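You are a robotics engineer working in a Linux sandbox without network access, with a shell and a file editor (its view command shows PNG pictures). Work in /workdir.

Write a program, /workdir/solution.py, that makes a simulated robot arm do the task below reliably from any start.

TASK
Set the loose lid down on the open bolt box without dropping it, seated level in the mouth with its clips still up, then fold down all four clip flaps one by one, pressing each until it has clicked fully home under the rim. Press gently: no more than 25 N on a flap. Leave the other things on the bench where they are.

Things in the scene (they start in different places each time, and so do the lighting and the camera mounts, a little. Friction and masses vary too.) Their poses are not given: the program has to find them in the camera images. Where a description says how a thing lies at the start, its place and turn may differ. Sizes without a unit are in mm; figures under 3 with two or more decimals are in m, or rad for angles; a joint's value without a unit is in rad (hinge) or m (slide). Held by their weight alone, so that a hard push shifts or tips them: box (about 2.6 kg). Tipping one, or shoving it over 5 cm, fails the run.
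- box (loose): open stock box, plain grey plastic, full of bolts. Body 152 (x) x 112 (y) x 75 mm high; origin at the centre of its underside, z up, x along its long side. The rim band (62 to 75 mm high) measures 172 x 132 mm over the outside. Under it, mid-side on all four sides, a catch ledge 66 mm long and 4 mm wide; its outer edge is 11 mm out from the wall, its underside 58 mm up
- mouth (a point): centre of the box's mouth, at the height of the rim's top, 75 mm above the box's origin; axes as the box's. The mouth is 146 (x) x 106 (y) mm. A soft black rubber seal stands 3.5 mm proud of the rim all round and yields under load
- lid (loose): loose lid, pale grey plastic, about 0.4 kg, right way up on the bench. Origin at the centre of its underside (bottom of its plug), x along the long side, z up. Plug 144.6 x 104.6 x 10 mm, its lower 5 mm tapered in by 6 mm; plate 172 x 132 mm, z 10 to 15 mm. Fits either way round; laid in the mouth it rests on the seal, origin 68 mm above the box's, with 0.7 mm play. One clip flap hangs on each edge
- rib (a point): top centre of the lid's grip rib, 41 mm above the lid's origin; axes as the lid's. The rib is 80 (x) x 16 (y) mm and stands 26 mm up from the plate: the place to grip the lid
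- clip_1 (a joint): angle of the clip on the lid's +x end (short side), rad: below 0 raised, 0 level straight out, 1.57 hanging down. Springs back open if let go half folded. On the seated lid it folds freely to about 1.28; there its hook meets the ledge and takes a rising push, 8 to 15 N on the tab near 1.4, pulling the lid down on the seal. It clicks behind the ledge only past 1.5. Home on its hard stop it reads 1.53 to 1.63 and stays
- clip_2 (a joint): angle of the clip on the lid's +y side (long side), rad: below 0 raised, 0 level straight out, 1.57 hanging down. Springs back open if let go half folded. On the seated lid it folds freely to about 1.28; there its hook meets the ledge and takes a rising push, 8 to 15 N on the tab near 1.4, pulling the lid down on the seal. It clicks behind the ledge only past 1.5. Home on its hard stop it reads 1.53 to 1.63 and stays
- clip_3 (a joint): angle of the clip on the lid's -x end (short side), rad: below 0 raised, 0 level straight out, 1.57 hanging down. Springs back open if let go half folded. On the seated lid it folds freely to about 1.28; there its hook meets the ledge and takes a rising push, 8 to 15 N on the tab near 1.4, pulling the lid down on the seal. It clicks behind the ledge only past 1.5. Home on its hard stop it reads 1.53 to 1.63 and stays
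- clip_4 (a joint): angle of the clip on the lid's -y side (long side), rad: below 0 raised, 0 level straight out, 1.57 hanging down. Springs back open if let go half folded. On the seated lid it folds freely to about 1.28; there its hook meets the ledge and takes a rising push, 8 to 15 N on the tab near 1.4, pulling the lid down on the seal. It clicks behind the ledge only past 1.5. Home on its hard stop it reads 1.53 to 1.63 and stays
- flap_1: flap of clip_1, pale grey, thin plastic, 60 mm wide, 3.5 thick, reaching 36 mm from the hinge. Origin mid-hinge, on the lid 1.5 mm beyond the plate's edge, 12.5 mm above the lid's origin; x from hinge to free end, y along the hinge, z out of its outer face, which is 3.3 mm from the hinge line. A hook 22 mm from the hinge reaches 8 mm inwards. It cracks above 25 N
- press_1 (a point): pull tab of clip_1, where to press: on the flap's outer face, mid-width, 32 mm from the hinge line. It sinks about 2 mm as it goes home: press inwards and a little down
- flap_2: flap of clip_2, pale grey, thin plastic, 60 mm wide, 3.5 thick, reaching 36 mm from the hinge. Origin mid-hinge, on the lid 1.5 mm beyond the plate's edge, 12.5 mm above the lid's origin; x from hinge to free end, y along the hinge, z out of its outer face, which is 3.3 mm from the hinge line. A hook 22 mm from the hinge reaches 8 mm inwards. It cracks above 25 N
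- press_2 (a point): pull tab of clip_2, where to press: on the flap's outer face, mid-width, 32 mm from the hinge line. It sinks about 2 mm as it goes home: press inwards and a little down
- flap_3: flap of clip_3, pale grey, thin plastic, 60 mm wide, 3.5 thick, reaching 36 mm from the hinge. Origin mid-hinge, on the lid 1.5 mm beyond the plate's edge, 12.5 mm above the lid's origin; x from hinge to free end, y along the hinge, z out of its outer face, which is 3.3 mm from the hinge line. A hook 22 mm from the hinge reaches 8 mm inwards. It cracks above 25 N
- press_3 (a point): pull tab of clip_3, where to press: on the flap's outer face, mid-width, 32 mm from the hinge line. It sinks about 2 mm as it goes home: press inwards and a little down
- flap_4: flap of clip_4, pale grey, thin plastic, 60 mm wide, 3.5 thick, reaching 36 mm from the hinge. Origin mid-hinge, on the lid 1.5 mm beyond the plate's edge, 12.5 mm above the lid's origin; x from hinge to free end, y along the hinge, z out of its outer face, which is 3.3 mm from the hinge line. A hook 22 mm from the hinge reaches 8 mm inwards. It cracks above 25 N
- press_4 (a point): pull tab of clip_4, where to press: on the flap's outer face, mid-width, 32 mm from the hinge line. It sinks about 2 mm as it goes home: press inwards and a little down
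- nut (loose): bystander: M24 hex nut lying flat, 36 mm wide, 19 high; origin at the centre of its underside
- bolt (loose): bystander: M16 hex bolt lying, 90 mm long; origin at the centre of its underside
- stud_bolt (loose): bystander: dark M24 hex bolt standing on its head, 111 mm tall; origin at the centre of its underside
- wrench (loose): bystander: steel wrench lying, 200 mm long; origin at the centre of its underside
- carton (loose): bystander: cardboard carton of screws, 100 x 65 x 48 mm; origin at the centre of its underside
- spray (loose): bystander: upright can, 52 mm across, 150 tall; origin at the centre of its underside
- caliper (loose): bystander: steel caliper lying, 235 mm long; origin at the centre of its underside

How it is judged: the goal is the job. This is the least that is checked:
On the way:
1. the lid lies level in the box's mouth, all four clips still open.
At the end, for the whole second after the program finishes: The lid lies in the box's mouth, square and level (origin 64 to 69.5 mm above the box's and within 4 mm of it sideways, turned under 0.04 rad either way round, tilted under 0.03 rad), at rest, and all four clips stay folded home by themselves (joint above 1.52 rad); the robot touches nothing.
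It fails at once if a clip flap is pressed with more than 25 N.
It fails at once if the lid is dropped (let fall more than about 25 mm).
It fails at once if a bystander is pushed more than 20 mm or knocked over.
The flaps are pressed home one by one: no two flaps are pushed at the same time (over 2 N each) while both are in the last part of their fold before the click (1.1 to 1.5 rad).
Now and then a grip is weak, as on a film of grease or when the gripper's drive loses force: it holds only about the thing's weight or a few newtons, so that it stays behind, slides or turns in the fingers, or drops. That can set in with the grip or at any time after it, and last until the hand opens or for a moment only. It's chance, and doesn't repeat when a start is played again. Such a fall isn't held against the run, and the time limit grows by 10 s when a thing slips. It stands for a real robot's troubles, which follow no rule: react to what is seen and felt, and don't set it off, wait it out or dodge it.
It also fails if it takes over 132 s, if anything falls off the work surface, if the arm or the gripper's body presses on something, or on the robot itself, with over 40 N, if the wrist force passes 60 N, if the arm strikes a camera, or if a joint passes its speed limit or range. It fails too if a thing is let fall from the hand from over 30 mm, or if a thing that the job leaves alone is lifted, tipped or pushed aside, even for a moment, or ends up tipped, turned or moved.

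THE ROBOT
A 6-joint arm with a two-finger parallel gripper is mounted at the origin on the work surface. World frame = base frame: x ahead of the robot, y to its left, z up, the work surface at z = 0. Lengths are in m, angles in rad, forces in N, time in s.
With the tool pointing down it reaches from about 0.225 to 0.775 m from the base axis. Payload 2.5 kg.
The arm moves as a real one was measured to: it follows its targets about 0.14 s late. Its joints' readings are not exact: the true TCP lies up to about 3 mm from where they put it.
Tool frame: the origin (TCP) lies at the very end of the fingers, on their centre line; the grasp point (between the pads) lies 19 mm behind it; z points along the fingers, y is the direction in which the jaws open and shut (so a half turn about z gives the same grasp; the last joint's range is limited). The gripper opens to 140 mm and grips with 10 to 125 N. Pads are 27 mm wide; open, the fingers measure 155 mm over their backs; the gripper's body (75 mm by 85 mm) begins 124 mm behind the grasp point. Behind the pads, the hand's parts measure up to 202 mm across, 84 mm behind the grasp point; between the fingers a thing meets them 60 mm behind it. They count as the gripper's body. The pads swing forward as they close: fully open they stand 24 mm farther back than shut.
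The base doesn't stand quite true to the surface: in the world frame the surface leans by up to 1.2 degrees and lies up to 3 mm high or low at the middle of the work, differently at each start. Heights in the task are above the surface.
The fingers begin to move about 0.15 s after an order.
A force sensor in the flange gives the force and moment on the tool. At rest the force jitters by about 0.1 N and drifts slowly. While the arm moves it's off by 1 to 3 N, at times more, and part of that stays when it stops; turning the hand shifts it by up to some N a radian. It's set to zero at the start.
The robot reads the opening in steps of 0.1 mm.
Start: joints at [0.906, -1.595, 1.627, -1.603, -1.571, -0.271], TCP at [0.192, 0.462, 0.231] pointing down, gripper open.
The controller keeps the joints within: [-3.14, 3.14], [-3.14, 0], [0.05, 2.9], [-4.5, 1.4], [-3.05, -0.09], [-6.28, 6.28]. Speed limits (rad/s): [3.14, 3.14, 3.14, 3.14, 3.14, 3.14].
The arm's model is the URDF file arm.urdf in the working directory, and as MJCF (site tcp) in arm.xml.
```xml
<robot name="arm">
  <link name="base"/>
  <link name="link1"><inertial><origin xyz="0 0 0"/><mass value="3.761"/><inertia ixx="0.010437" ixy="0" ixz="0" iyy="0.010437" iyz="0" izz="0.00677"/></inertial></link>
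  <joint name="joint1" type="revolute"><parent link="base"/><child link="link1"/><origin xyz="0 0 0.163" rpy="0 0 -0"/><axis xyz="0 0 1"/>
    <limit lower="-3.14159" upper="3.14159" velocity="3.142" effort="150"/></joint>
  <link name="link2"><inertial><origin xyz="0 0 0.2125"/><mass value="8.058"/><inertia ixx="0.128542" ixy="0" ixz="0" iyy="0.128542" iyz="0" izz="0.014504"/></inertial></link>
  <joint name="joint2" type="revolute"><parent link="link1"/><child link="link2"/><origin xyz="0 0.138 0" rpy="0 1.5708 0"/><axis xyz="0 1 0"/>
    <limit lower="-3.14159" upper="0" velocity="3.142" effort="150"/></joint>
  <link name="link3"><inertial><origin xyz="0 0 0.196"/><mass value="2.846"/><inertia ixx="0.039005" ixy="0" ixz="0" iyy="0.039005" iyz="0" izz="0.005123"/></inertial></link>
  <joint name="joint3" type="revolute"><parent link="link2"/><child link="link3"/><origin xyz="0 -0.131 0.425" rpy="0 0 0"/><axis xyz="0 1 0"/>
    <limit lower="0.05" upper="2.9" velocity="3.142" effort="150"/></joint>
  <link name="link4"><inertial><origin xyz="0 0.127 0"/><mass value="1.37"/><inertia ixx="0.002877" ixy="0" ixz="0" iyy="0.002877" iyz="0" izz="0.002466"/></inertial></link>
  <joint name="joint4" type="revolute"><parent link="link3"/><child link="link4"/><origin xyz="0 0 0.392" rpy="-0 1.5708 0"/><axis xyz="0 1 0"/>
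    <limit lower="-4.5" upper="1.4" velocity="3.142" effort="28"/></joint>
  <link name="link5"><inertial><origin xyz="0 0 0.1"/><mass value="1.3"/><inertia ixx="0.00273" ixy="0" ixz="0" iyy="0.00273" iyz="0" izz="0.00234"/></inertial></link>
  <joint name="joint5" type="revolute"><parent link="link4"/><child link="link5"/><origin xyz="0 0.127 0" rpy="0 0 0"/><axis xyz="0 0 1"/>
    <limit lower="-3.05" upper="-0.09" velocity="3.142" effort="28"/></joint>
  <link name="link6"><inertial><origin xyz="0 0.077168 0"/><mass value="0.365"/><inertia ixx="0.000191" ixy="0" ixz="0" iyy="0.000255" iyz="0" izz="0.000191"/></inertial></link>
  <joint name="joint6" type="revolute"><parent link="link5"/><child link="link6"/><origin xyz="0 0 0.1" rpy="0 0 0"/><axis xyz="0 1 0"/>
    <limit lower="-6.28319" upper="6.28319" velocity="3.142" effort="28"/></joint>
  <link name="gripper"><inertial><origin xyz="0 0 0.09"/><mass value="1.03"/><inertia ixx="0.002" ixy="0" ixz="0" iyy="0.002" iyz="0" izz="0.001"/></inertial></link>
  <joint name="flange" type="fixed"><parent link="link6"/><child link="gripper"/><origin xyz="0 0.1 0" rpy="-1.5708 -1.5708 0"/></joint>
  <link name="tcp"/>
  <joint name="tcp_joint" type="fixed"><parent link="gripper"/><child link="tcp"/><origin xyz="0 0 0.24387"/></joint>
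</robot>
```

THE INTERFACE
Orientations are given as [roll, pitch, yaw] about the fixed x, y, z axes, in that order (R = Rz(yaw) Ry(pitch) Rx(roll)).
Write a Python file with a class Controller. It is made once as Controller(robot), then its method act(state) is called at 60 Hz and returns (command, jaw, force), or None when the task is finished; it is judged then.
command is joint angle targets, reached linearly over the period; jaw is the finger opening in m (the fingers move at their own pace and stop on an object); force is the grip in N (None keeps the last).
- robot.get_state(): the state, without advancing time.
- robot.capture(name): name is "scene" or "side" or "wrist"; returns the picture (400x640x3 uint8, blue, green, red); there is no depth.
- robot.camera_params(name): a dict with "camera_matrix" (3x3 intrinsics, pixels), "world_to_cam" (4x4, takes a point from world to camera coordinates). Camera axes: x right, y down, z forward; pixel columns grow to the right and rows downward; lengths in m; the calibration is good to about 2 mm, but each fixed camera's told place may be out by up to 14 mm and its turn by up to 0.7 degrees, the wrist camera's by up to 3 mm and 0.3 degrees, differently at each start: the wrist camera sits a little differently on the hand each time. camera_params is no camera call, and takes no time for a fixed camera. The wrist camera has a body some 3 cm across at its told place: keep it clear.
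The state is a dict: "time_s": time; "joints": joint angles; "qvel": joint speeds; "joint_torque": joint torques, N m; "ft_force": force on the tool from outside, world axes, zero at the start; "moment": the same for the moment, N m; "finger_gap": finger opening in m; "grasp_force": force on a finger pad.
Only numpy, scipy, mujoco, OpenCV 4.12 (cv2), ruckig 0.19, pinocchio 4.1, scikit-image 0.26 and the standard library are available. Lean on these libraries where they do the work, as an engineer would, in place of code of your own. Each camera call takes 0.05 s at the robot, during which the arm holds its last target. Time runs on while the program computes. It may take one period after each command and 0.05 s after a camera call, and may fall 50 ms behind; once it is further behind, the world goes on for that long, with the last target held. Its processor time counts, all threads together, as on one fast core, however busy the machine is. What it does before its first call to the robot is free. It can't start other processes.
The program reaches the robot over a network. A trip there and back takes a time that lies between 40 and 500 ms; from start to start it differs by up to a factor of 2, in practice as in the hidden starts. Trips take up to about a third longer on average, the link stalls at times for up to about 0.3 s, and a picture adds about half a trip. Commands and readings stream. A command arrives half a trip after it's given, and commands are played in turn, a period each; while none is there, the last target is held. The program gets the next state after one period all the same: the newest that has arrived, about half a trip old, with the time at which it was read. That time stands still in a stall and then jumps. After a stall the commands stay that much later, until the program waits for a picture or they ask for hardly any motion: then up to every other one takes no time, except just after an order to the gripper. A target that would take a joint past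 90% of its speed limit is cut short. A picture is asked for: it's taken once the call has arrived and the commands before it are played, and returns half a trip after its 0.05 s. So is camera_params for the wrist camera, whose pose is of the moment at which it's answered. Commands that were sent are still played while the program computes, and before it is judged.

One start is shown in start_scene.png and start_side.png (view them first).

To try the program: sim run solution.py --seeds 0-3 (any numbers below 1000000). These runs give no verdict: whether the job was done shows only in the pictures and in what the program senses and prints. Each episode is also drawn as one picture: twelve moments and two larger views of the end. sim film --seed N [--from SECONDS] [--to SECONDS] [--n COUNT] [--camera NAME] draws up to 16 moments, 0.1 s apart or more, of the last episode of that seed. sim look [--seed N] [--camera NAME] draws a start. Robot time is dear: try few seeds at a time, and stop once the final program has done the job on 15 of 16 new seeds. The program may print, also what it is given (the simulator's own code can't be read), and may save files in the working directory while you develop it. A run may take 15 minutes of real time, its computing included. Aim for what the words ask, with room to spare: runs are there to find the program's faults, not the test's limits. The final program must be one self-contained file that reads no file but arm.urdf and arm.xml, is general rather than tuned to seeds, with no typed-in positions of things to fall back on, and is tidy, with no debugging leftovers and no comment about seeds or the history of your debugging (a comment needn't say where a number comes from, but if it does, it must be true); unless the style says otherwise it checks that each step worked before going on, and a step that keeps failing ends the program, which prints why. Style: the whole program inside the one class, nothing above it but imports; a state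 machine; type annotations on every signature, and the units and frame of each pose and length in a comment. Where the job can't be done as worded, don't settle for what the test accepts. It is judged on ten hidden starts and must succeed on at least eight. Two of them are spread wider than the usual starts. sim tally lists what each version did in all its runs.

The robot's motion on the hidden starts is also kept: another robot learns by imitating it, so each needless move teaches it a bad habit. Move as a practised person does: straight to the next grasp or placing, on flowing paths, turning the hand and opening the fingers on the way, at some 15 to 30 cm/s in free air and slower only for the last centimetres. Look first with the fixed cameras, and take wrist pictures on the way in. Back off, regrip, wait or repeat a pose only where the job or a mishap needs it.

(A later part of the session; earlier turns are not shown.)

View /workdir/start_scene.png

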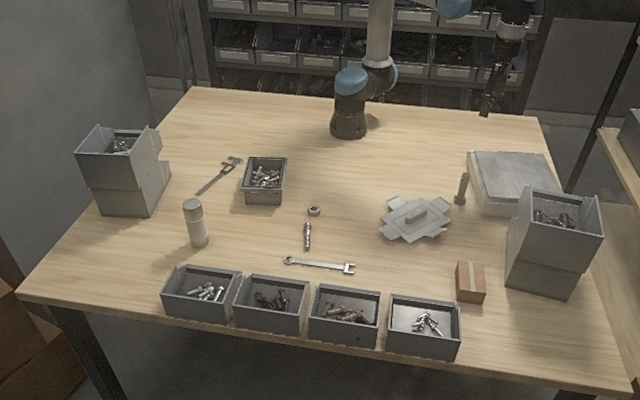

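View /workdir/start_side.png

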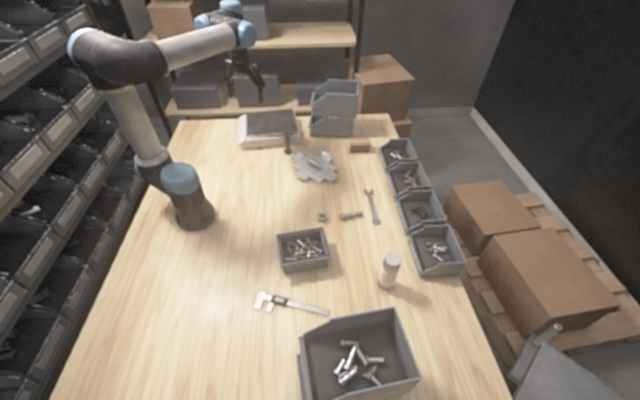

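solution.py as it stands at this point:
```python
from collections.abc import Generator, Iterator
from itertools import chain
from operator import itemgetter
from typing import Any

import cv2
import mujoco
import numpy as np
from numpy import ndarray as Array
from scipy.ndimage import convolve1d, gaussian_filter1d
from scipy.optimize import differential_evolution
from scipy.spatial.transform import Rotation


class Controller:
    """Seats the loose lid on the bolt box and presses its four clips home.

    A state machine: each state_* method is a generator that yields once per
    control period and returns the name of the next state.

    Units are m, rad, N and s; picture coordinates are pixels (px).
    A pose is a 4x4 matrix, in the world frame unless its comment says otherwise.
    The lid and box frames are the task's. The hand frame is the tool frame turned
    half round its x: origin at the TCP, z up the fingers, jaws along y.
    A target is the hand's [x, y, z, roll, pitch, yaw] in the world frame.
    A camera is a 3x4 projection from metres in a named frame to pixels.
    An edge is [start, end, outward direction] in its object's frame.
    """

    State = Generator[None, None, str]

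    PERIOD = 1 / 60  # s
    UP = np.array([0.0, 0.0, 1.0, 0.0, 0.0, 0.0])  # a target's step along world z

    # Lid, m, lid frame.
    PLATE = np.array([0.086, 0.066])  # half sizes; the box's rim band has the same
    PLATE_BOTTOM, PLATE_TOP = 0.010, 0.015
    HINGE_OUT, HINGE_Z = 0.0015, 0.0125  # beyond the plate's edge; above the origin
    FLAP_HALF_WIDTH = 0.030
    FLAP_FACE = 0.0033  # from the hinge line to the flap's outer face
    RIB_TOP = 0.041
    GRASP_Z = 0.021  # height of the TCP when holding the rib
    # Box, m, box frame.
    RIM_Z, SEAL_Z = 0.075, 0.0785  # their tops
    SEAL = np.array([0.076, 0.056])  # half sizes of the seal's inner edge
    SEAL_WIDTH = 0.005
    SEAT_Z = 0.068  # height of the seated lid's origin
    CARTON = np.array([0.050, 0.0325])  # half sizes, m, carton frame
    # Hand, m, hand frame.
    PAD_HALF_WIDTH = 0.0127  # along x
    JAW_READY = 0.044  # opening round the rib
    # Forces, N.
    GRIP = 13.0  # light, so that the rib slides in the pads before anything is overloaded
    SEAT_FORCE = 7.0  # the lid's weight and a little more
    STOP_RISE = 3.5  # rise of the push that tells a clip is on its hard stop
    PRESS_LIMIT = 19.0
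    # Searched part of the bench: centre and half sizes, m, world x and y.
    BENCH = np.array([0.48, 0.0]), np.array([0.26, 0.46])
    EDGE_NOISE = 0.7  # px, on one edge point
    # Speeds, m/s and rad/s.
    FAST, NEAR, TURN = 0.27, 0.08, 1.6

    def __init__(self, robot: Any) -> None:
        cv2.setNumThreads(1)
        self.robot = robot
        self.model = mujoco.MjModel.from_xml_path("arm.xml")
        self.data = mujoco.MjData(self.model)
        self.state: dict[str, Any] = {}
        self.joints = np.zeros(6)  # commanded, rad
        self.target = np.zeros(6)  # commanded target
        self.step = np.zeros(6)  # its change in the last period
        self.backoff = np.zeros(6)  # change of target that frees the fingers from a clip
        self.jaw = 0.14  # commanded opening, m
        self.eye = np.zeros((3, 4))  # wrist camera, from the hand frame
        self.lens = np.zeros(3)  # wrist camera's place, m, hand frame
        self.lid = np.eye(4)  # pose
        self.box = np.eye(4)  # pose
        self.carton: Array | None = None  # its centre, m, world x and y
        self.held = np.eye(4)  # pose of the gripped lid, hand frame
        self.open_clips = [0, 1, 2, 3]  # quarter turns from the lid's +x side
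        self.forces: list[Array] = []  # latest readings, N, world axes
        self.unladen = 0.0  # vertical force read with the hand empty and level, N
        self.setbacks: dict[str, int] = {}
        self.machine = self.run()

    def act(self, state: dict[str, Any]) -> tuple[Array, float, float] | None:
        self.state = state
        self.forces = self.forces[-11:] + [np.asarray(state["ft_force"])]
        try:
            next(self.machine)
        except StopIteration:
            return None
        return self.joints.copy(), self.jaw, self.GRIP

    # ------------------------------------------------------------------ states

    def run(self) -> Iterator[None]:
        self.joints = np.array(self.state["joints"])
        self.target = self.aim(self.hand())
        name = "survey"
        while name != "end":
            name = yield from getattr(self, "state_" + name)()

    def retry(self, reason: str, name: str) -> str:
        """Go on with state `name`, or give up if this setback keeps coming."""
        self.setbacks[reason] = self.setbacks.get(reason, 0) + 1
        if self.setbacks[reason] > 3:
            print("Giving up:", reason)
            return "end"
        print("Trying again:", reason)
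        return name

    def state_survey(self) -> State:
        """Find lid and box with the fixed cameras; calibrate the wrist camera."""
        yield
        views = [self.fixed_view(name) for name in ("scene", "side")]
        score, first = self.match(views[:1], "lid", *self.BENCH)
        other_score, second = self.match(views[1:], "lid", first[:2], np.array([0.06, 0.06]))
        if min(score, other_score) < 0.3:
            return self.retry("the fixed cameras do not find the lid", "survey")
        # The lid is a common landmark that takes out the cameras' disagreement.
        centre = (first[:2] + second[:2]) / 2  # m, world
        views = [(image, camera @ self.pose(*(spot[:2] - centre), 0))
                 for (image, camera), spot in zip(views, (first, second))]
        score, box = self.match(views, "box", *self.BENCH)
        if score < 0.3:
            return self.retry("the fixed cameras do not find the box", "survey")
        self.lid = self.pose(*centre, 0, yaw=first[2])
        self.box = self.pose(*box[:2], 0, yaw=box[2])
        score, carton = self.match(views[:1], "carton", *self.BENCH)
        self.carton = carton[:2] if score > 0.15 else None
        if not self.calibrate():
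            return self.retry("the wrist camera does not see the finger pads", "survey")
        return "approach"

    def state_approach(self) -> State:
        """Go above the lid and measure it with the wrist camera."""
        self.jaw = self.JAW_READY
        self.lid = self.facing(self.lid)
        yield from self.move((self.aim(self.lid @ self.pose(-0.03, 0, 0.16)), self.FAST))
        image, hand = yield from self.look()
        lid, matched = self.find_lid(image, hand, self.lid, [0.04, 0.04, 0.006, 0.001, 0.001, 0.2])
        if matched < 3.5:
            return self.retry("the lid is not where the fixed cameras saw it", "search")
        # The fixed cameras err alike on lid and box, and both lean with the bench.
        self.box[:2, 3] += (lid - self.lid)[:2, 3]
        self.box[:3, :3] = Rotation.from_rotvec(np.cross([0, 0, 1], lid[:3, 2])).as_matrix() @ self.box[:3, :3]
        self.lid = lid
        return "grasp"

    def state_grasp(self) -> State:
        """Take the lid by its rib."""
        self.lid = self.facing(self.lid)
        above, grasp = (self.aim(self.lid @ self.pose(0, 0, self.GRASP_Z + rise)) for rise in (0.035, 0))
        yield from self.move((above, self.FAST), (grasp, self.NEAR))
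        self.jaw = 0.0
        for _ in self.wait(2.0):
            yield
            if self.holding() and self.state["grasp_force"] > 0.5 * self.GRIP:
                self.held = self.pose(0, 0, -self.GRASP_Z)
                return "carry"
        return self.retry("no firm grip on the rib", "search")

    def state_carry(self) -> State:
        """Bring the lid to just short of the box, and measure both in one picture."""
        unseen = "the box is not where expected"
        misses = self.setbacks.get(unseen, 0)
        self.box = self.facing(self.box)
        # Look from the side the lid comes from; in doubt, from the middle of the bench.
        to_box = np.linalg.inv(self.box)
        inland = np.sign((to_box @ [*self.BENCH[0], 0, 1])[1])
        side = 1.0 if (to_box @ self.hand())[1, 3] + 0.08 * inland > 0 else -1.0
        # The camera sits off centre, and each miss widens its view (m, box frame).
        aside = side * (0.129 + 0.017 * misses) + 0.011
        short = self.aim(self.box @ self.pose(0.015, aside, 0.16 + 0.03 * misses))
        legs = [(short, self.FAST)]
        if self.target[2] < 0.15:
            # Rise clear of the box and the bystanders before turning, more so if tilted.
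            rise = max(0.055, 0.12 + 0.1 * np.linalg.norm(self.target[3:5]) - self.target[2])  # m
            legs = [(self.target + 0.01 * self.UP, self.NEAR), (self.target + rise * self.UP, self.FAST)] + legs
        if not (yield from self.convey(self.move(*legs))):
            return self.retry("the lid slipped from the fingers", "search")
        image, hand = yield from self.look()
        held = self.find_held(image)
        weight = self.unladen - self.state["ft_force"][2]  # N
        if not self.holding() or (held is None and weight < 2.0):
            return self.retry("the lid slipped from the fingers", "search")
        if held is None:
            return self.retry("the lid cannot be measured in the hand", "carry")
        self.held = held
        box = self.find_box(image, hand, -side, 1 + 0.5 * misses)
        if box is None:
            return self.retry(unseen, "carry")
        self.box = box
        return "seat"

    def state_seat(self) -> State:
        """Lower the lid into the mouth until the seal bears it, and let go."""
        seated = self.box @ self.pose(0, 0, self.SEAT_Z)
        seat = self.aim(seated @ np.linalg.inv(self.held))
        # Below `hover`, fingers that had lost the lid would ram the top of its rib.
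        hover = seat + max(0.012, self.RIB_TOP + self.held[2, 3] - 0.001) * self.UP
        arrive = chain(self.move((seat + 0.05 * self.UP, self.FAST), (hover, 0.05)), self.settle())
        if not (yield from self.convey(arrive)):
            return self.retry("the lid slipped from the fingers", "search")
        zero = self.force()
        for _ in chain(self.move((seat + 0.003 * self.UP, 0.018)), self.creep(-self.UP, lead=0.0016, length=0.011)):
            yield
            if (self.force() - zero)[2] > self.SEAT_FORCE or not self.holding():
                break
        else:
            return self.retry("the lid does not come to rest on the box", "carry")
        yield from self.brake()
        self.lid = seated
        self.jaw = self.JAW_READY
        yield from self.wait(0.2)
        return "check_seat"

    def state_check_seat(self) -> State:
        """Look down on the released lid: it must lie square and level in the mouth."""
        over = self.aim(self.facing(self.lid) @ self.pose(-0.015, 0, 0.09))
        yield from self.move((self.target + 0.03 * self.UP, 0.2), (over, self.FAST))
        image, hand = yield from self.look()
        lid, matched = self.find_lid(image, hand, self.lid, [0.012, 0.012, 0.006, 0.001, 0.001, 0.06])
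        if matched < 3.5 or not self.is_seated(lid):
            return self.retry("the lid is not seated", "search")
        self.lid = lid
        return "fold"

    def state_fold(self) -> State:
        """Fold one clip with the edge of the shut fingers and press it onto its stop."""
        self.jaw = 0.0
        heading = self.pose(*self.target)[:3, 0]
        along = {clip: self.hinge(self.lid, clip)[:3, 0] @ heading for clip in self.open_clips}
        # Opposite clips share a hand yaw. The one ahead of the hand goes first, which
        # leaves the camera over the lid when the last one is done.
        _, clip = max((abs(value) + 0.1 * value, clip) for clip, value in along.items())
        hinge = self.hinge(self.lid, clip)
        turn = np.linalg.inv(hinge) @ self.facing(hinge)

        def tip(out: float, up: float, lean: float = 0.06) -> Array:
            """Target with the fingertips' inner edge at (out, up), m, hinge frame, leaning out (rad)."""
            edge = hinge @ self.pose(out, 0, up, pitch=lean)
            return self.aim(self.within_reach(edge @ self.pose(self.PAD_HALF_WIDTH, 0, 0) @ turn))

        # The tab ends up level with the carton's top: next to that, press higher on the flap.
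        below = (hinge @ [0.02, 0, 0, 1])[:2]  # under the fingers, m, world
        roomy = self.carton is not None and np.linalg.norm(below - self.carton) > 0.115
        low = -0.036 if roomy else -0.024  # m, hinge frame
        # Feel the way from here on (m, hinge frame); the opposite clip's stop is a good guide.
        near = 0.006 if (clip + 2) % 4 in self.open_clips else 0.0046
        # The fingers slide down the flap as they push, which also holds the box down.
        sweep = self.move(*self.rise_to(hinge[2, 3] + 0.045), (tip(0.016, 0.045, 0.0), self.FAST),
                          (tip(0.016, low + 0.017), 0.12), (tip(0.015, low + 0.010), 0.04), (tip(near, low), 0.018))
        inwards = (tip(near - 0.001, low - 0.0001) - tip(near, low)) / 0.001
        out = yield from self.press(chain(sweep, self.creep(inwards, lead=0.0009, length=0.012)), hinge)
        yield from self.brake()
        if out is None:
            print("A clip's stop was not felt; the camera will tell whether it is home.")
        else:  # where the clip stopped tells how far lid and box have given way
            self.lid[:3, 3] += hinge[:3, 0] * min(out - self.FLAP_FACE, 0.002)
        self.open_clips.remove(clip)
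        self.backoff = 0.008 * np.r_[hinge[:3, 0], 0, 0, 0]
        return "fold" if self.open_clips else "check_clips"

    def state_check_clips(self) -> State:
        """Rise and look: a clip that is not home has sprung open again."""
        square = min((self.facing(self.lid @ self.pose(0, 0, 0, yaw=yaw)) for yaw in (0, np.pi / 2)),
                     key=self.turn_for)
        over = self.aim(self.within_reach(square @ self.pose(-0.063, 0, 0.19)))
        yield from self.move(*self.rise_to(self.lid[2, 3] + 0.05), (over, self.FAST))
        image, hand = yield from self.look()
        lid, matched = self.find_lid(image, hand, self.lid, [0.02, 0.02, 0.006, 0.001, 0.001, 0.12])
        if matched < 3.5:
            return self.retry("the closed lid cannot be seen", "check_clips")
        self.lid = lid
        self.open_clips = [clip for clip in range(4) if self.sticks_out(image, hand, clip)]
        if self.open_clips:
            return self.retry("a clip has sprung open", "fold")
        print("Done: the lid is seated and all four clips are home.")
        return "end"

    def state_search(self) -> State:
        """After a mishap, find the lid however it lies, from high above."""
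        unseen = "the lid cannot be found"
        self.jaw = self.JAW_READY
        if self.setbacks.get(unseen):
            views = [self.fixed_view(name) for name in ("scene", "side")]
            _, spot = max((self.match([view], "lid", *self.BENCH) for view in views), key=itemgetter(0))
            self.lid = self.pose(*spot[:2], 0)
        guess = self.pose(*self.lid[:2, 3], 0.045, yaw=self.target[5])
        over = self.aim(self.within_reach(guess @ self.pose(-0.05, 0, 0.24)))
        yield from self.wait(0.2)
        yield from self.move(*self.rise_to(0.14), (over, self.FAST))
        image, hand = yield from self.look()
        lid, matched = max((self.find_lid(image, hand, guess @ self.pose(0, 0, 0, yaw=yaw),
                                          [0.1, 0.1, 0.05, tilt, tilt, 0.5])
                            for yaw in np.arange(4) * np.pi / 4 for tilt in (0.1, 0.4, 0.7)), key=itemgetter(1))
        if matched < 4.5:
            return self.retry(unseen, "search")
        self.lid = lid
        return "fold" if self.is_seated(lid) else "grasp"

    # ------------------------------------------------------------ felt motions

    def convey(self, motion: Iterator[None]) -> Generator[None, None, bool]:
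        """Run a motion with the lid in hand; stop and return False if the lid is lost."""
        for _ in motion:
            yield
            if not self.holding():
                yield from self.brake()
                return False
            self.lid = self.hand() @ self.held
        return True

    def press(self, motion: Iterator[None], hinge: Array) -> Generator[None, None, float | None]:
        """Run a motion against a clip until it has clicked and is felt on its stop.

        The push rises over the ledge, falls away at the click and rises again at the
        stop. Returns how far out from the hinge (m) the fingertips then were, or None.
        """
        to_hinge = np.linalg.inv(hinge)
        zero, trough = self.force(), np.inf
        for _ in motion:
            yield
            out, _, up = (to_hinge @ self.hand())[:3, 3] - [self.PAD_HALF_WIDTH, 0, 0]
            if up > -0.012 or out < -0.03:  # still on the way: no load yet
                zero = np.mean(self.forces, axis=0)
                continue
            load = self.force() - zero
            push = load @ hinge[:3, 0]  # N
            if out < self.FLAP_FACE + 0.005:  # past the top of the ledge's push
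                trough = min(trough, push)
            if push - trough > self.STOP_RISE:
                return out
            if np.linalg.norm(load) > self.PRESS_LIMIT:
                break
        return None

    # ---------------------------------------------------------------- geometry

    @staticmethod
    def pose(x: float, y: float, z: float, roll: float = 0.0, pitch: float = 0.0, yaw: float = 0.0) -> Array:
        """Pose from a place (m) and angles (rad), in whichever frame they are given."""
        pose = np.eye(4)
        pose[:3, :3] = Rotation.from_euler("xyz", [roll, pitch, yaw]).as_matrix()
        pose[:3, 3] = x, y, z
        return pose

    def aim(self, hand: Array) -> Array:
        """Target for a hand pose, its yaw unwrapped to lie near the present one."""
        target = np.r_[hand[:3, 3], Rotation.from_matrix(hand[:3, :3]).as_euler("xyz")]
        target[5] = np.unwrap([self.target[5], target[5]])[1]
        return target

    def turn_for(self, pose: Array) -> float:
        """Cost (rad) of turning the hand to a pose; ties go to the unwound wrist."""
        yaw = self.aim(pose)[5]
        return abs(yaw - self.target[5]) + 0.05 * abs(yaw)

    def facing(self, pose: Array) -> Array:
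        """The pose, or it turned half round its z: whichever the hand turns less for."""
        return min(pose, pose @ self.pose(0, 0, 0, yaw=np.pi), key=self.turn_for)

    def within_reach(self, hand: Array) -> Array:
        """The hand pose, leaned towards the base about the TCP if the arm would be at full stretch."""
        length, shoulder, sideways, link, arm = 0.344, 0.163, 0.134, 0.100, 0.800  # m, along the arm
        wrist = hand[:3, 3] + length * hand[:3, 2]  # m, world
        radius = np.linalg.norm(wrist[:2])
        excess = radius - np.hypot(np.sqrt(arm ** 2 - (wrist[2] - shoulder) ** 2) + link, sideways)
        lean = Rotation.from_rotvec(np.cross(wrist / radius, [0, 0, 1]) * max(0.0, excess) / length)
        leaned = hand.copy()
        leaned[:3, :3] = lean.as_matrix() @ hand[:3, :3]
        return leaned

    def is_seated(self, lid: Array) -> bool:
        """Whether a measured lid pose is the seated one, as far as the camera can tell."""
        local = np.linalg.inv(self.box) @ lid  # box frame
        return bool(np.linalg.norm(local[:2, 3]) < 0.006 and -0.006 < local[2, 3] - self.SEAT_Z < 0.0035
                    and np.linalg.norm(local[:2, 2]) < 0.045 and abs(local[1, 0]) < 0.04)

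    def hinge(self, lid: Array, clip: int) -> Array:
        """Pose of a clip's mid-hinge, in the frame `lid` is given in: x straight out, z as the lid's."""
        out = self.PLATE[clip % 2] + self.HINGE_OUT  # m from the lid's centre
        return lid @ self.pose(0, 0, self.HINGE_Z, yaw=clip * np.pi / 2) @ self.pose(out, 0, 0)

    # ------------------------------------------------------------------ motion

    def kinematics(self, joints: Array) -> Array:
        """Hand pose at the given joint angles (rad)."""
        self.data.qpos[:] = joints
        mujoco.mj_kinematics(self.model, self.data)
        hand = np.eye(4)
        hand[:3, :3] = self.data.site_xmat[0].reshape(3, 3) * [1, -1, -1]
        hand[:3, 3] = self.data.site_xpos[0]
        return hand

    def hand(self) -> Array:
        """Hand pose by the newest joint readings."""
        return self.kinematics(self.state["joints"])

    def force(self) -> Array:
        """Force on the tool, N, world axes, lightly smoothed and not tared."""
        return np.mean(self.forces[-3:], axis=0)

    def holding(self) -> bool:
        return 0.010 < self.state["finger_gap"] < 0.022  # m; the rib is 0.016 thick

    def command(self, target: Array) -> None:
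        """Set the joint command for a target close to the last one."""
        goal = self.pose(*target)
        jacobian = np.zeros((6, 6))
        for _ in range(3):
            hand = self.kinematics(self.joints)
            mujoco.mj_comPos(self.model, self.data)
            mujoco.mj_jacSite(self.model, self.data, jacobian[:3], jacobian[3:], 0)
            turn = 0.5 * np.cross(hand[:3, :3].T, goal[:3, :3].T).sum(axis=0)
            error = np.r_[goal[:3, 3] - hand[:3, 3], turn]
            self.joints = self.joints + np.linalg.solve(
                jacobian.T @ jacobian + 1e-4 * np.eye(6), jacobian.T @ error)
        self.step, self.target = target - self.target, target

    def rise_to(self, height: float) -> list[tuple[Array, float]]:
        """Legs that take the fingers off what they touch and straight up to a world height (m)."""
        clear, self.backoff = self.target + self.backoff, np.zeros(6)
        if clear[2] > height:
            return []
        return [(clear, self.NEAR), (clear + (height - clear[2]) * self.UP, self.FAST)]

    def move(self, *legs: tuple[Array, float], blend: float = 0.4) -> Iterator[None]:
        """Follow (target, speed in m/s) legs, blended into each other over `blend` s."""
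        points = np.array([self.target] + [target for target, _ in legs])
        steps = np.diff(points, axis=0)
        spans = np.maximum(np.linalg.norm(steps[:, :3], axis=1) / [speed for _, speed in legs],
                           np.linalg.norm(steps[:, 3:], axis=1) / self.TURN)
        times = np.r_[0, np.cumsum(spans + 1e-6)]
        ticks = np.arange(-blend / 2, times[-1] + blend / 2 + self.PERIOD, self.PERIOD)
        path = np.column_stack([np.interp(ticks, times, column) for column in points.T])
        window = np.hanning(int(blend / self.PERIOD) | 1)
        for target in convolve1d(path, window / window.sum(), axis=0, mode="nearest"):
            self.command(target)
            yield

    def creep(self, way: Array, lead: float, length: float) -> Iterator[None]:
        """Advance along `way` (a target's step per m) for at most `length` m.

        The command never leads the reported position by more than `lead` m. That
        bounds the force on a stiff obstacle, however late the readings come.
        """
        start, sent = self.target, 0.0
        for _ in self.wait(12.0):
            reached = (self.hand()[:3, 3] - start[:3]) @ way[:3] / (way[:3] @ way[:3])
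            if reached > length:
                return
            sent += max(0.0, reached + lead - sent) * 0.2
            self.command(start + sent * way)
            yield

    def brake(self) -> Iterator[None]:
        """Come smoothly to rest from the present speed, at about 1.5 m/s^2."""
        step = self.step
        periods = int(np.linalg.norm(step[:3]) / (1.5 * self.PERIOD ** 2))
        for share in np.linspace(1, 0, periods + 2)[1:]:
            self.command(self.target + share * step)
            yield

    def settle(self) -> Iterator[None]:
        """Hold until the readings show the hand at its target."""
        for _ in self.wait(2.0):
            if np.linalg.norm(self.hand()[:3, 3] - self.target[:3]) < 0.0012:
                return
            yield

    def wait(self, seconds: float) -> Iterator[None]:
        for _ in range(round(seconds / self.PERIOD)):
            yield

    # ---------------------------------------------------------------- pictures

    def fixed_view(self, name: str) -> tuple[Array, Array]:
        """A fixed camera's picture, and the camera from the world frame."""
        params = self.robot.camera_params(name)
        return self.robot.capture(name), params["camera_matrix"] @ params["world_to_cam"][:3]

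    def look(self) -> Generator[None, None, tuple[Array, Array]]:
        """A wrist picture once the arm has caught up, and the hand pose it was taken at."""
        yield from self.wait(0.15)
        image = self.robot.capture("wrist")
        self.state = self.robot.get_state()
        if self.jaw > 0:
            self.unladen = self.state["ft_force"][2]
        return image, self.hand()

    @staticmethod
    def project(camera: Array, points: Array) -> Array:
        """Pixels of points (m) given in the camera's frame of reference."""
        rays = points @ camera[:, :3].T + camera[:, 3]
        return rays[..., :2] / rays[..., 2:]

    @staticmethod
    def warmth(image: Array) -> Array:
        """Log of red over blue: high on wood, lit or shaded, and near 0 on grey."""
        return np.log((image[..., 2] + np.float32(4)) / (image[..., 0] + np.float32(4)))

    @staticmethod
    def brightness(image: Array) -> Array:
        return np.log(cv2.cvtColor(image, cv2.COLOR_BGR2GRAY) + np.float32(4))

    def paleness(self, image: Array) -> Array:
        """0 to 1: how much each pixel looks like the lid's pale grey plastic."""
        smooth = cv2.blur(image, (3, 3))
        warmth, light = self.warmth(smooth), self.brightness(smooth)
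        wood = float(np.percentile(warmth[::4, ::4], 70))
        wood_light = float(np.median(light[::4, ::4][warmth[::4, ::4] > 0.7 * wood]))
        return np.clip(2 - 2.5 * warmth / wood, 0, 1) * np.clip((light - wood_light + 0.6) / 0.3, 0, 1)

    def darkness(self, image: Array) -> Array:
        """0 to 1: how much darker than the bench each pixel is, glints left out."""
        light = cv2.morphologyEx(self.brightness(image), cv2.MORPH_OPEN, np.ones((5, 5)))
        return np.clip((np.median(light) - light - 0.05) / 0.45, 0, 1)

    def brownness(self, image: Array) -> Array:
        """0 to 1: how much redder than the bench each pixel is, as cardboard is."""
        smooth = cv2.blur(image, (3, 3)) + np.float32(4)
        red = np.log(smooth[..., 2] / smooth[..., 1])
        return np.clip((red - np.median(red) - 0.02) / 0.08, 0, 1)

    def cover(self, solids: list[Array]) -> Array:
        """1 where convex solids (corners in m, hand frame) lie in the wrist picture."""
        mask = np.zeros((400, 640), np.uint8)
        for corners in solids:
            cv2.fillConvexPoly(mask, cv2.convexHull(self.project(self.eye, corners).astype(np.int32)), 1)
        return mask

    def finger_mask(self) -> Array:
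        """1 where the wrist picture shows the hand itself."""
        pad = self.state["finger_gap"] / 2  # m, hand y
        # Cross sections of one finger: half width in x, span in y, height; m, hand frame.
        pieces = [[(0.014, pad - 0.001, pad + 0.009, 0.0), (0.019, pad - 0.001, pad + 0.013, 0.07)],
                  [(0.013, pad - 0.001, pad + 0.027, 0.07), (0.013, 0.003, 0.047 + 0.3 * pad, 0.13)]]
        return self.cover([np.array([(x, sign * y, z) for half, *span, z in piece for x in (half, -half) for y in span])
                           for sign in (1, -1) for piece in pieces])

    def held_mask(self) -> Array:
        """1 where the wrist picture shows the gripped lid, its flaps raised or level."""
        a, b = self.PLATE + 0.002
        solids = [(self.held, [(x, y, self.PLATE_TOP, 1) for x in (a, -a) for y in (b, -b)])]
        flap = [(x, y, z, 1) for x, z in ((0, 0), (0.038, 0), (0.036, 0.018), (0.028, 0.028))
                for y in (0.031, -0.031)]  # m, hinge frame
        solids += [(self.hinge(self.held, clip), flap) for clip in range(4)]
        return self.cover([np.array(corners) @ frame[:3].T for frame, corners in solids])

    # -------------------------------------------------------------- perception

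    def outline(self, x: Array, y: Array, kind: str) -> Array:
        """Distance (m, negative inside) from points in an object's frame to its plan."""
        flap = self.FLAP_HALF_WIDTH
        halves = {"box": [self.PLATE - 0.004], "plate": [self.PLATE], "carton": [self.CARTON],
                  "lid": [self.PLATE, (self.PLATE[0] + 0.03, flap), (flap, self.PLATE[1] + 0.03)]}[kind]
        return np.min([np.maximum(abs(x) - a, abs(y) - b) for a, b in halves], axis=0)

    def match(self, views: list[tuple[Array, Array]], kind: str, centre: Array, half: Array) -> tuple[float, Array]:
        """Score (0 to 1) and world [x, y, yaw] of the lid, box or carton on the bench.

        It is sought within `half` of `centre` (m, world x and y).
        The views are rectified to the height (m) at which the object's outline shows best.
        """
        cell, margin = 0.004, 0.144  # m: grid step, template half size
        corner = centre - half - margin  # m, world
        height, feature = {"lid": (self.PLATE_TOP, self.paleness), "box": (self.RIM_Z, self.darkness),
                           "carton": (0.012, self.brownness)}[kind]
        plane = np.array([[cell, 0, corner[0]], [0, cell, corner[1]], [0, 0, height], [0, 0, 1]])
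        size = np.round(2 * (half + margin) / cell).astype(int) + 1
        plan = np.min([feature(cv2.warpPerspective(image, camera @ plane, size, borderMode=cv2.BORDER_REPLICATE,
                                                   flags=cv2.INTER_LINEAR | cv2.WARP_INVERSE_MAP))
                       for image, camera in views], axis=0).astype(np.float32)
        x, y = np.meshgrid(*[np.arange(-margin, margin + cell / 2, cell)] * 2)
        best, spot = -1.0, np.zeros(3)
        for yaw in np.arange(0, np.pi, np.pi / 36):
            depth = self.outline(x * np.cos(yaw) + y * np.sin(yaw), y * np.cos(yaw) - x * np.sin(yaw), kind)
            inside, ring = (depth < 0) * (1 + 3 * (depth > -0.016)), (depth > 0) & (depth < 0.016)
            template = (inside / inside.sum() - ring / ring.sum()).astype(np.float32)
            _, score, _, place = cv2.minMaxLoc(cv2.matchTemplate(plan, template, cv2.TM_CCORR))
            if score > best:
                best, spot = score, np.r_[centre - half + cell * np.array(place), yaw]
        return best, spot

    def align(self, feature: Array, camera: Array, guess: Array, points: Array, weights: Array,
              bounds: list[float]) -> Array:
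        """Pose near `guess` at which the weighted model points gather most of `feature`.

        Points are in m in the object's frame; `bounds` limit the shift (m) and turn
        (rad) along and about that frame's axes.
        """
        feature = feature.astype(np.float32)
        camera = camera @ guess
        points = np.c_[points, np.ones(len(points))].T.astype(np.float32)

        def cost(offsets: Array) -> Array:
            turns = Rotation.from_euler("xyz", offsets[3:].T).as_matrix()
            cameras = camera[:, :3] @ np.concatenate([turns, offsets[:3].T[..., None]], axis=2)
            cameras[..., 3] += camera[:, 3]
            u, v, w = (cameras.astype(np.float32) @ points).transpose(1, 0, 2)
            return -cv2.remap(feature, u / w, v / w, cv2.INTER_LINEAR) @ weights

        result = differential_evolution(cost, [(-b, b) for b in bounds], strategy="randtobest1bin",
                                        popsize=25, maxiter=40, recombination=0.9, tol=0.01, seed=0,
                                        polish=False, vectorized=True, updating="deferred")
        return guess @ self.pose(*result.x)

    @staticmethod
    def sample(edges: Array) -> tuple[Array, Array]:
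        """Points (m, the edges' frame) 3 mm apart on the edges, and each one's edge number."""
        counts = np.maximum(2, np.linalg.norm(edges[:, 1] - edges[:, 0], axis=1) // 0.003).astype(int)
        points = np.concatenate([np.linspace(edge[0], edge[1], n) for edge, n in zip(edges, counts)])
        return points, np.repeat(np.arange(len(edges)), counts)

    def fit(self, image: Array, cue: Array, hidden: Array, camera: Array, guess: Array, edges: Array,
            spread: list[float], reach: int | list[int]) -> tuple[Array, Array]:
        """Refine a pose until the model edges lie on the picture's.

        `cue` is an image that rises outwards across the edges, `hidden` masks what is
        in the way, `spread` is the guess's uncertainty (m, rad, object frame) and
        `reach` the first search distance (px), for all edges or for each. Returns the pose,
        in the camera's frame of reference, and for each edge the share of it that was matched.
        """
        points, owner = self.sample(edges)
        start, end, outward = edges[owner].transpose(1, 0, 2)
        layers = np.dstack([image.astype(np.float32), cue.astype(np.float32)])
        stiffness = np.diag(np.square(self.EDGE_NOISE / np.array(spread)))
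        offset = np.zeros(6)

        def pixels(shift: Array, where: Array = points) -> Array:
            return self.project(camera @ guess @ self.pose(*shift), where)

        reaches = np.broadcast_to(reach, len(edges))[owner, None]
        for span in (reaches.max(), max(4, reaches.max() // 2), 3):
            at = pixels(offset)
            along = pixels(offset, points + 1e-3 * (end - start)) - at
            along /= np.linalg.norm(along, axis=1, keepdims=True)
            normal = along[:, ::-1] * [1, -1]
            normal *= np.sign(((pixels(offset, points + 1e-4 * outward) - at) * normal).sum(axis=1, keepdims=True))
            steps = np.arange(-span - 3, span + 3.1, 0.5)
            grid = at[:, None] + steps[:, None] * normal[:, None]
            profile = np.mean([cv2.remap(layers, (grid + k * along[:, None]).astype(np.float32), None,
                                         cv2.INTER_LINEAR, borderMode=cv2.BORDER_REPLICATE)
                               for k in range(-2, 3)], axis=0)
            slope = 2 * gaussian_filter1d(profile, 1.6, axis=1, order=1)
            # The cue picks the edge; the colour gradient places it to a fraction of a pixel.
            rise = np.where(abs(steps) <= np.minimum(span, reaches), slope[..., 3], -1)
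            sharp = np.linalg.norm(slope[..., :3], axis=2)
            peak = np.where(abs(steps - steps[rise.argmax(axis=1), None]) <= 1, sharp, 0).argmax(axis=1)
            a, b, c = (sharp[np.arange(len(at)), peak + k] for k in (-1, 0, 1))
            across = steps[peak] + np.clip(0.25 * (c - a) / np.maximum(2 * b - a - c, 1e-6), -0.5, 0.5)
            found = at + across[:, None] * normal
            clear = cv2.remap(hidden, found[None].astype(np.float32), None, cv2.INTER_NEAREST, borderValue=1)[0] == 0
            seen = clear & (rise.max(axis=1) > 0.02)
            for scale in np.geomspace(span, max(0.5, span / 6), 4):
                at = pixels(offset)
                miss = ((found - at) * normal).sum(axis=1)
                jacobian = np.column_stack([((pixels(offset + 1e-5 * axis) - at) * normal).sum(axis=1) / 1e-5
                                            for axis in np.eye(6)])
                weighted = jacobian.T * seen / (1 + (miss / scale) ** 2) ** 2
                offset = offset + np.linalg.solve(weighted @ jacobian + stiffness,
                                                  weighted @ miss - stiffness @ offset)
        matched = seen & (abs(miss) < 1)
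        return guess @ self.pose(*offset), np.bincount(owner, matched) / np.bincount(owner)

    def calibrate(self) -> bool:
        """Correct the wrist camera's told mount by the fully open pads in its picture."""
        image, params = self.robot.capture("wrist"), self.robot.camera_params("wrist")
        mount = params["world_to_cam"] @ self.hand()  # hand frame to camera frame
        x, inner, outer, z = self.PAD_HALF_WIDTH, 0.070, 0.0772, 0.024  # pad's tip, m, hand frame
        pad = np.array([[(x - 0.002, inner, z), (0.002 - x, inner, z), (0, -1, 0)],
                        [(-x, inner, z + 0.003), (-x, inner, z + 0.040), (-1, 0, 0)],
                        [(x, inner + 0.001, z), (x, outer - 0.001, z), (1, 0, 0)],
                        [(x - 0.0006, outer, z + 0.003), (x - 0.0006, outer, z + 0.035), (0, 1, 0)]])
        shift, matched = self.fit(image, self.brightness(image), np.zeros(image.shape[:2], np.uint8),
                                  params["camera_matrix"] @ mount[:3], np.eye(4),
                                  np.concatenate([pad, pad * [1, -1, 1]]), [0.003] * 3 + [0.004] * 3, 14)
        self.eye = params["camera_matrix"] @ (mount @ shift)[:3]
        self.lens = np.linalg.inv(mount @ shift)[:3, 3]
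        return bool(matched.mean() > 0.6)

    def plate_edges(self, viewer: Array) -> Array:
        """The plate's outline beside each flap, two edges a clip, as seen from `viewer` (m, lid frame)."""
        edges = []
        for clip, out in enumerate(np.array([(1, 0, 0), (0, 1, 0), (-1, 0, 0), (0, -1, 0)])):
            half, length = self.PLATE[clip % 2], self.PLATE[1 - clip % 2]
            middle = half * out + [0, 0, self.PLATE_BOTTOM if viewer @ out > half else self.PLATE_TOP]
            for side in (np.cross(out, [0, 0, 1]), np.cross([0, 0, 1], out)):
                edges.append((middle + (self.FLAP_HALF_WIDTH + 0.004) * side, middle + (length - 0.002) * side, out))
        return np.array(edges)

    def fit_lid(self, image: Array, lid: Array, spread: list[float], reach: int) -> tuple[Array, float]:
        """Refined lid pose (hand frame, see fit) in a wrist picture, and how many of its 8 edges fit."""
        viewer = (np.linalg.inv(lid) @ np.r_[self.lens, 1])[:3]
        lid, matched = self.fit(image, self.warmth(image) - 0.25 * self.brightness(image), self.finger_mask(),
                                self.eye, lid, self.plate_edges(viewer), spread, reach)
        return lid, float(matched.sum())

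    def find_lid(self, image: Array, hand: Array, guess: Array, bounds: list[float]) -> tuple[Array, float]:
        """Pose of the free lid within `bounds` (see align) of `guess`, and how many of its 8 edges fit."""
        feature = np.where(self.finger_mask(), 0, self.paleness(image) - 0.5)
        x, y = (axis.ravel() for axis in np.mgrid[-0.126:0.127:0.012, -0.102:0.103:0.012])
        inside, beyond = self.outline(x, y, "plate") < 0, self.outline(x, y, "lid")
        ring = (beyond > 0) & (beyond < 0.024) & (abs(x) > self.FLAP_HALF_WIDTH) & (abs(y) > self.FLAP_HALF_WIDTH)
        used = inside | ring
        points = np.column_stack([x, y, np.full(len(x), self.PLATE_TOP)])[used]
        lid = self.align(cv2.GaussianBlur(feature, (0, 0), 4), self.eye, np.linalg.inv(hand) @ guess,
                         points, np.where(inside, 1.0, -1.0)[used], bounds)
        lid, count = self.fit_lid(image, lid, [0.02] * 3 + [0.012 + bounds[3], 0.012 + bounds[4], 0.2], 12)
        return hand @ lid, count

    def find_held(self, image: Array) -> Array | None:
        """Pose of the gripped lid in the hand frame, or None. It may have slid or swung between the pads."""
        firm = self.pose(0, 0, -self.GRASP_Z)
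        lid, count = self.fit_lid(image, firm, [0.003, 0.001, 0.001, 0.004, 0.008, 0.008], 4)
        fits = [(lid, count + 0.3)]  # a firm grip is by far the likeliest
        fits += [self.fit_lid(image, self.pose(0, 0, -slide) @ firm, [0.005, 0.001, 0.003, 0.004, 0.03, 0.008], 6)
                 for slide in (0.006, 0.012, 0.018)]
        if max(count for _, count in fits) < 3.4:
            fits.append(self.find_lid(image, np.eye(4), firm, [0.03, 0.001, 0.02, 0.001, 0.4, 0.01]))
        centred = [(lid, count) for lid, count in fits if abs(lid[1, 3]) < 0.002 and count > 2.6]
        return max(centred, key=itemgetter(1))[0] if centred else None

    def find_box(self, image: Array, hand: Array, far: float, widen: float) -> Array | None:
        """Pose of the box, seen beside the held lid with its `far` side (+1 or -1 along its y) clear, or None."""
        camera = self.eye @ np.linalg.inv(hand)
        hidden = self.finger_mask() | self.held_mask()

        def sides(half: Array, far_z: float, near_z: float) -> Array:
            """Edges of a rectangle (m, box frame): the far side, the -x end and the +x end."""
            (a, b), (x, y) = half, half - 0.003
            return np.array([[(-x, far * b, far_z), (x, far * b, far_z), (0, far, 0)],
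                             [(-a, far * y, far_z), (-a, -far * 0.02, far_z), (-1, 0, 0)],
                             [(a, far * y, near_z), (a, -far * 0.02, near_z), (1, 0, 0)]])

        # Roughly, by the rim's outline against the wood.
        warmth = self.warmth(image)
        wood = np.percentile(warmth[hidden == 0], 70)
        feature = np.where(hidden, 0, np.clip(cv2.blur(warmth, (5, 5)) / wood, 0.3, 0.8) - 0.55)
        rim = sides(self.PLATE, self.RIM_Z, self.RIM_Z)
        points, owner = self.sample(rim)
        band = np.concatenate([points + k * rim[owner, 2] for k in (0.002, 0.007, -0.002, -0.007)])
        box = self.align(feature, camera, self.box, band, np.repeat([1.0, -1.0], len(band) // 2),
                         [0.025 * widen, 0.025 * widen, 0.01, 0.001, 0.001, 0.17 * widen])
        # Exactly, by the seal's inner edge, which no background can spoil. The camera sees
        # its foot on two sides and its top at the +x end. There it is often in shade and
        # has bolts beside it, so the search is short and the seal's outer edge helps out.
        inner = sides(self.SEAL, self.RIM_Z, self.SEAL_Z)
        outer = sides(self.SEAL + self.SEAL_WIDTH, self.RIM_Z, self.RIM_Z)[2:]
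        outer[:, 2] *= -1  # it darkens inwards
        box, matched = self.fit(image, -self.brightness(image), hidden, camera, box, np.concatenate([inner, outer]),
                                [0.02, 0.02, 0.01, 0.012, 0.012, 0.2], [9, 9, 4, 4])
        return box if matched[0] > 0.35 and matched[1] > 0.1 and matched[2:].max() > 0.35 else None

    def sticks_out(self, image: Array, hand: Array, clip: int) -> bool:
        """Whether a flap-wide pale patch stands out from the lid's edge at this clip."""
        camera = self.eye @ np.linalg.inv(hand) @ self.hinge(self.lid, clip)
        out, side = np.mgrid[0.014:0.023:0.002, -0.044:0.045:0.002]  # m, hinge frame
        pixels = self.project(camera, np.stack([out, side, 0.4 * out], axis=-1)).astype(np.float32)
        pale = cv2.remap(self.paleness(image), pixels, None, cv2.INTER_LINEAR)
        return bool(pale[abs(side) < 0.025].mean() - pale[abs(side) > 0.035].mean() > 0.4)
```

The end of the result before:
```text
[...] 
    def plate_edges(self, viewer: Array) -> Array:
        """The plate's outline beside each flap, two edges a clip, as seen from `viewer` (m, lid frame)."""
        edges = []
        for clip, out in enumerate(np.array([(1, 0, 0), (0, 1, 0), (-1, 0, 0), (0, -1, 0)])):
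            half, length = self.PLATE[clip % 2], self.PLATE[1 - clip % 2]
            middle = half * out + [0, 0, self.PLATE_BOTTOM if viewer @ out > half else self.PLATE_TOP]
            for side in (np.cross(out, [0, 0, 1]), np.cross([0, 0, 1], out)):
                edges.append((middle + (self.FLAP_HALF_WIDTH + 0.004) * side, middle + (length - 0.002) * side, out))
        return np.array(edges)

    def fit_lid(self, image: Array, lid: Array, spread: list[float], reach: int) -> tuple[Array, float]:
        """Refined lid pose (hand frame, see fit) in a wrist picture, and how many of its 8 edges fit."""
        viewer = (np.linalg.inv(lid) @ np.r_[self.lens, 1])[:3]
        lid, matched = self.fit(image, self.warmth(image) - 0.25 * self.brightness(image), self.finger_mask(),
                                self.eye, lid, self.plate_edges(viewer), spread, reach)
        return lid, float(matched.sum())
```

```bash
cd /workdir; cat > dev/edit11.py <<'E'
s=open('solution.py').read()
def rep(a,b):
    global s
    assert s.count(a)==1,a
    s=s.replace(a,b)
a=s.index("        if out is None:");b=s.index('        return "fold" if self.open_clips else "check_clips"')
s=s[:a]+'''        self.backoff = 0.008 * np.r_[hinge[:3, 0], 0, 0, 0]  # m, world
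        if out is None:
            return self.retry("a clip's hard stop was not felt", "check_clips")
        # Where the clip stopped tells how far lid and box have given way.
        self.lid[:3, 3] += hinge[:3, 0] * min(out - self.FLAP_FACE, 0.002)
        self.open_clips.remove(clip)
'''+s[b:]
rep("if self.sticks_out(image, hand, clip)]","\n                           if clip in self.open_clips or self.sticks_out(image, hand, clip)]")
s=s.replace("range(4) \n","range(4)\n")
rep('"a clip has sprung open"','"a clip is not home"')
rep("max(0.055, 0.12 + 0.1 * np.linalg.norm(self.target[3:5]) - self.target[2])  # m","max(0.055, 0.135 + 0.1 * np.linalg.norm(self.target[3:5]) - self.target[2])  # m, world z")
rep("        if self.target[2] < 0.15:\n","        if self.target[2] < 0.15:  # m, world\n")
rep("        yield from self.move((self.aim(self.lid @ self.pose(-0.03, 0, 0.16)), self.FAST))","        over = self.aim(self.lid @ self.pose(-0.03, 0, 0.16))  # m, lid frame: all of the plate in view\n        yield from self.move((over, self.FAST))")
rep("        above, grasp = (","        # Come down along the lid's own z (m, lid frame).\n        above, grasp = (")
rep("would ram the top of its rib.","would ram the top of its rib, so\n        # the grip is confirmed there. Heights are in m above the seat, along world z.")
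rep("self.pose(-0.015, 0, 0.09))","self.pose(-0.015, 0, 0.09))  # m, lid frame")
rep("self.pose(-0.063, 0, 0.19)))","self.pose(-0.063, 0, 0.19)))  # m from the lid, hand axes")
rep("yaw=self.target[5])\n","yaw=self.target[5])  # m, world: between bench and box top\n")
rep("self.pose(-0.05, 0, 0.24)))","self.pose(-0.05, 0, 0.24)))  # m from the guess, hand axes")
rep("        if self.jaw > 0:\n","        if self.jaw > 0:  # open, so empty\n")
rep('''        length, shoulder, sideways, link, arm = 0.344, 0.163, 0.134, 0.100, 0.800  # m, along the arm
''','''        # m: TCP to wrist, shoulder height, the wrist's sideways and forward offsets, bent arm's span.
        length, shoulder, sideways, link, arm = 0.344, 0.163, 0.134, 0.100, 0.800
''')
rep("self.lid  # box frame" if False else "@ lid  # box frame","@ lid  # m, box frame")
rep("Find lid and box with the fixed cameras;","Find lid, box and carton with the fixed cameras;")
rep("        x, y = (axis.ravel() for axis in np.mgrid[-0.126:0.127:0.012, -0.102:0.103:0.012])","        # The plate must be pale and the corners between the flaps must not (m, lid frame).\n        x, y = (axis.ravel() for axis in np.mgrid[-0.126:0.127:0.012, -0.102:0.103:0.012])")
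rep("for slide in (0.006, 0.012, 0.018)]","for slide in (0.006, 0.012, 0.018)]  # m, down the hand's z")
rep("        # Roughly, by the rim's outline against the wood.","        # Roughly, by the rim's outline: wood just outside it and none just inside (m, box frame).")
rep('''        """Pose of the box, seen beside the held lid with its `far` side (+1 or -1 along its y) clear, or None."""''','''        """Pose of the box as seen beside the held lid, or None.

        `far` is the side in clear view (+1 or -1 along the box's y); `widen` scales the search.
        """''')
rep('''        fits += [self.fit_lid(''','''        fits += [self.fit_lid(''')
rep("    CARTON = np","    # Bystander that may stand close to a clip.\n    CARTON = np")
open('solution.py','w').write(s)
E
python dev/edit11.py; awk 'length>120{print FILENAME": "FNR}' solution.py
cat > dev/reach.py <<'E'
exec(open('solution.py').read())
import itertools
np.set_printoptions(precision=2,suppress=True)
for (x,y),yaw,h0 in itertools.product([(.72,.28),(.74,-.1),(.36,.05),(.40,-.34)],(.35,-.8),(0,np.pi)):
    c=Controller(None);c.joints=np.array([0.906,-1.595,1.627,-1.603,-1.571,-0.271]);c.target=c.aim(c.kinematics(c.joints))
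    c.lid=c.pose(x,y,.068,yaw=yaw);c.carton=np.zeros(2)
    for _ in c.move((np.r_[x,y,.158,0,0,yaw+h0],.27)):pass
    Q=[];E=[];
    def press(m,h):
        for i,_ in enumerate(m):
            yield
            p=(np.linalg.inv(h)@c.hand())[:3,3]
            if p[2]<-.03 and -.01<p[0]<.0165: return .0033
    c.press=press
    while c.open_clips:
        g=c.state_fold();c.state={'joints':c.joints}
        for _ in g: c.state={'joints':c.joints};Q.append(c.joints);E.append(np.linalg.norm(c.hand()[:3,3]-c.target[:3]))
    Q=np.array(Q);print(x,y,yaw,round(h0),'v',abs(np.diff(Q,axis=0)).max()*60//.01/100,'elbow',Q[:,2].min().round(2),Q[:,2].max().round(2),'q6',abs(Q[:,5]).max().round(1),'err',round(max(E)*1e3,2))
E
python dev/reach.py; sim run solution.py --seeds 100-107
```

```text
0.72 0.28 0.35 0 v 18.83 elbow -1.6 0.86 q6 1.6 err 13.1
0.72 0.28 0.35 3 v 25.18 elbow -1.07 1.6 q6 3.3 err 20.39
0.72 0.28 -0.8 0 v 1.85 elbow 0.4 1.49 q6 1.2 err 0.0
0.72 0.28 -0.8 3 v 1.69 elbow 0.4 1.49 q6 2.3 err 0.0
0.74 -0.1 0.35 0 v 2.14 elbow 0.29 1.62 q6 1.0 err 0.0
0.74 -0.1 0.35 3 v 1.72 elbow 0.21 1.62 q6 3.9 err 0.0
0.74 -0.1 -0.8 0 v 1.86 elbow 0.43 1.57 q6 1.2 err 0.0
0.74 -0.1 -0.8 3 v 1.55 elbow 0.42 1.57 q6 2.7 err 0.0
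0.36 0.05 0.35 0 v 2.44 elbow 1.9 2.54 q6 1.3 err 0.0
0.36 0.05 0.35 3 v 1.22 elbow 1.89 2.55 q6 4.1 err 0.0
0.36 0.05 -0.8 0 v 2.29 elbow 1.99 2.48 q6 1.4 err 0.0
0.36 0.05 -0.8 3 v 1.47 elbow 1.99 2.48 q6 2.7 err 0.0
0.4 -0.34 0.35 0 v 1.95 elbow 1.57 2.17 q6 1.6 err 0.0
0.4 -0.34 0.35 3 v 1.35 elbow 1.54 2.17 q6 4.7 err 0.0
0.4 -0.34 -0.8 0 v 1.79 elbow 1.44 2.26 q6 2.0 err 0.0
0.4 -0.34 -0.8 3 v 1.38 elbow 1.43 2.26 q6 3.4 err 0.0
seed 100: ran (39.81 s, 0.07 s of it while the program computed)
  peaks (forces smoothed over 0.04 s; joint_speed as a share of its limit): {'wrist_N': 13.45, 'joint_speed': 0.58}
  printed:
    Done: the lid is seated and all four clips are home.
seed 101: ran (36.97 s, 0.07 s of it while the program computed)
  peaks (forces smoothed over 0.04 s; joint_speed as a share of its limit): {'wrist_N': 14.81, 'joint_speed': 0.5}
  printed:
    Done: the lid is seated and all four clips are home.
seed 102: ran (40.87 s, 0.06 s of it while the program computed)
  peaks (forces smoothed over 0.04 s; joint_speed as a share of its limit): {'wrist_N': 8.2, 'joint_speed': 0.65}
  printed:
    Done: the lid is seated and all four clips are home.
seed 103: stopped at 25.65 s: the arm or the gripper's body pressed on something with over 40 N (gripper body on spray_c1) (25.65 s, 0.07 s of it while the program computed)
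  peaks (forces smoothed over 0.04 s; joint_speed as a share of its limit): {'wrist_N': 42.73, 'joint_speed': 0.53}
seed 104: ran (50.18 s, 0.45 s of it while the program computed)
  peaks (forces smoothed over 0.04 s; joint_speed as a share of its limit): {'wrist_N': 10.84, 'joint_speed': 0.59}
  printed:
    Trying again: the lid slipped from the fingers
    Done: the lid is seated and all four clips are home.
seed 105: ran (46.03 s, 0.14 s of it while the program computed)
  peaks (forces smoothed over 0.04 s; joint_speed as a share of its limit): {'wrist_N': 12.81, 'joint_speed': 0.54}
  printed:
    Done: the lid is seated and all four clips are home.
seed 106: ran (40.66 s, 0.12 s of it while the program computed)
  peaks (forces smoothed over 0.04 s; joint_speed as a share of its limit): {'wrist_N': 9.72, 'joint_speed': 0.51}
  printed:
    Done: the lid is seated and all four clips are home.
seed 107: ran (40.61 s, 0.14 s of it while the program computed)
  peaks (forces smoothed over 0.04 s; joint_speed as a share of its limit): {'wrist_N': 5.73, 'joint_speed': 0.44}
  printed:
    Done: the lid is seated and all four clips are home.
seed 100 drawn, picture: /workdir/pics/film_50_100.png
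seed 101 drawn, picture: /workdir/pics/film_50_101.png
seed 102 drawn, picture: /workdir/pics/film_50_102.png
seed 103 drawn, picture: /workdir/pics/film_50_103.png
seed 104 drawn, picture: /workdir/pics/film_50_104.png
seed 105 drawn, picture: /workdir/pics/film_50_105.png
seed 106 drawn, picture: /workdir/pics/film_50_106.png
seed 107 drawn, picture: /workdir/pics/film_50_107.png
8 run
```

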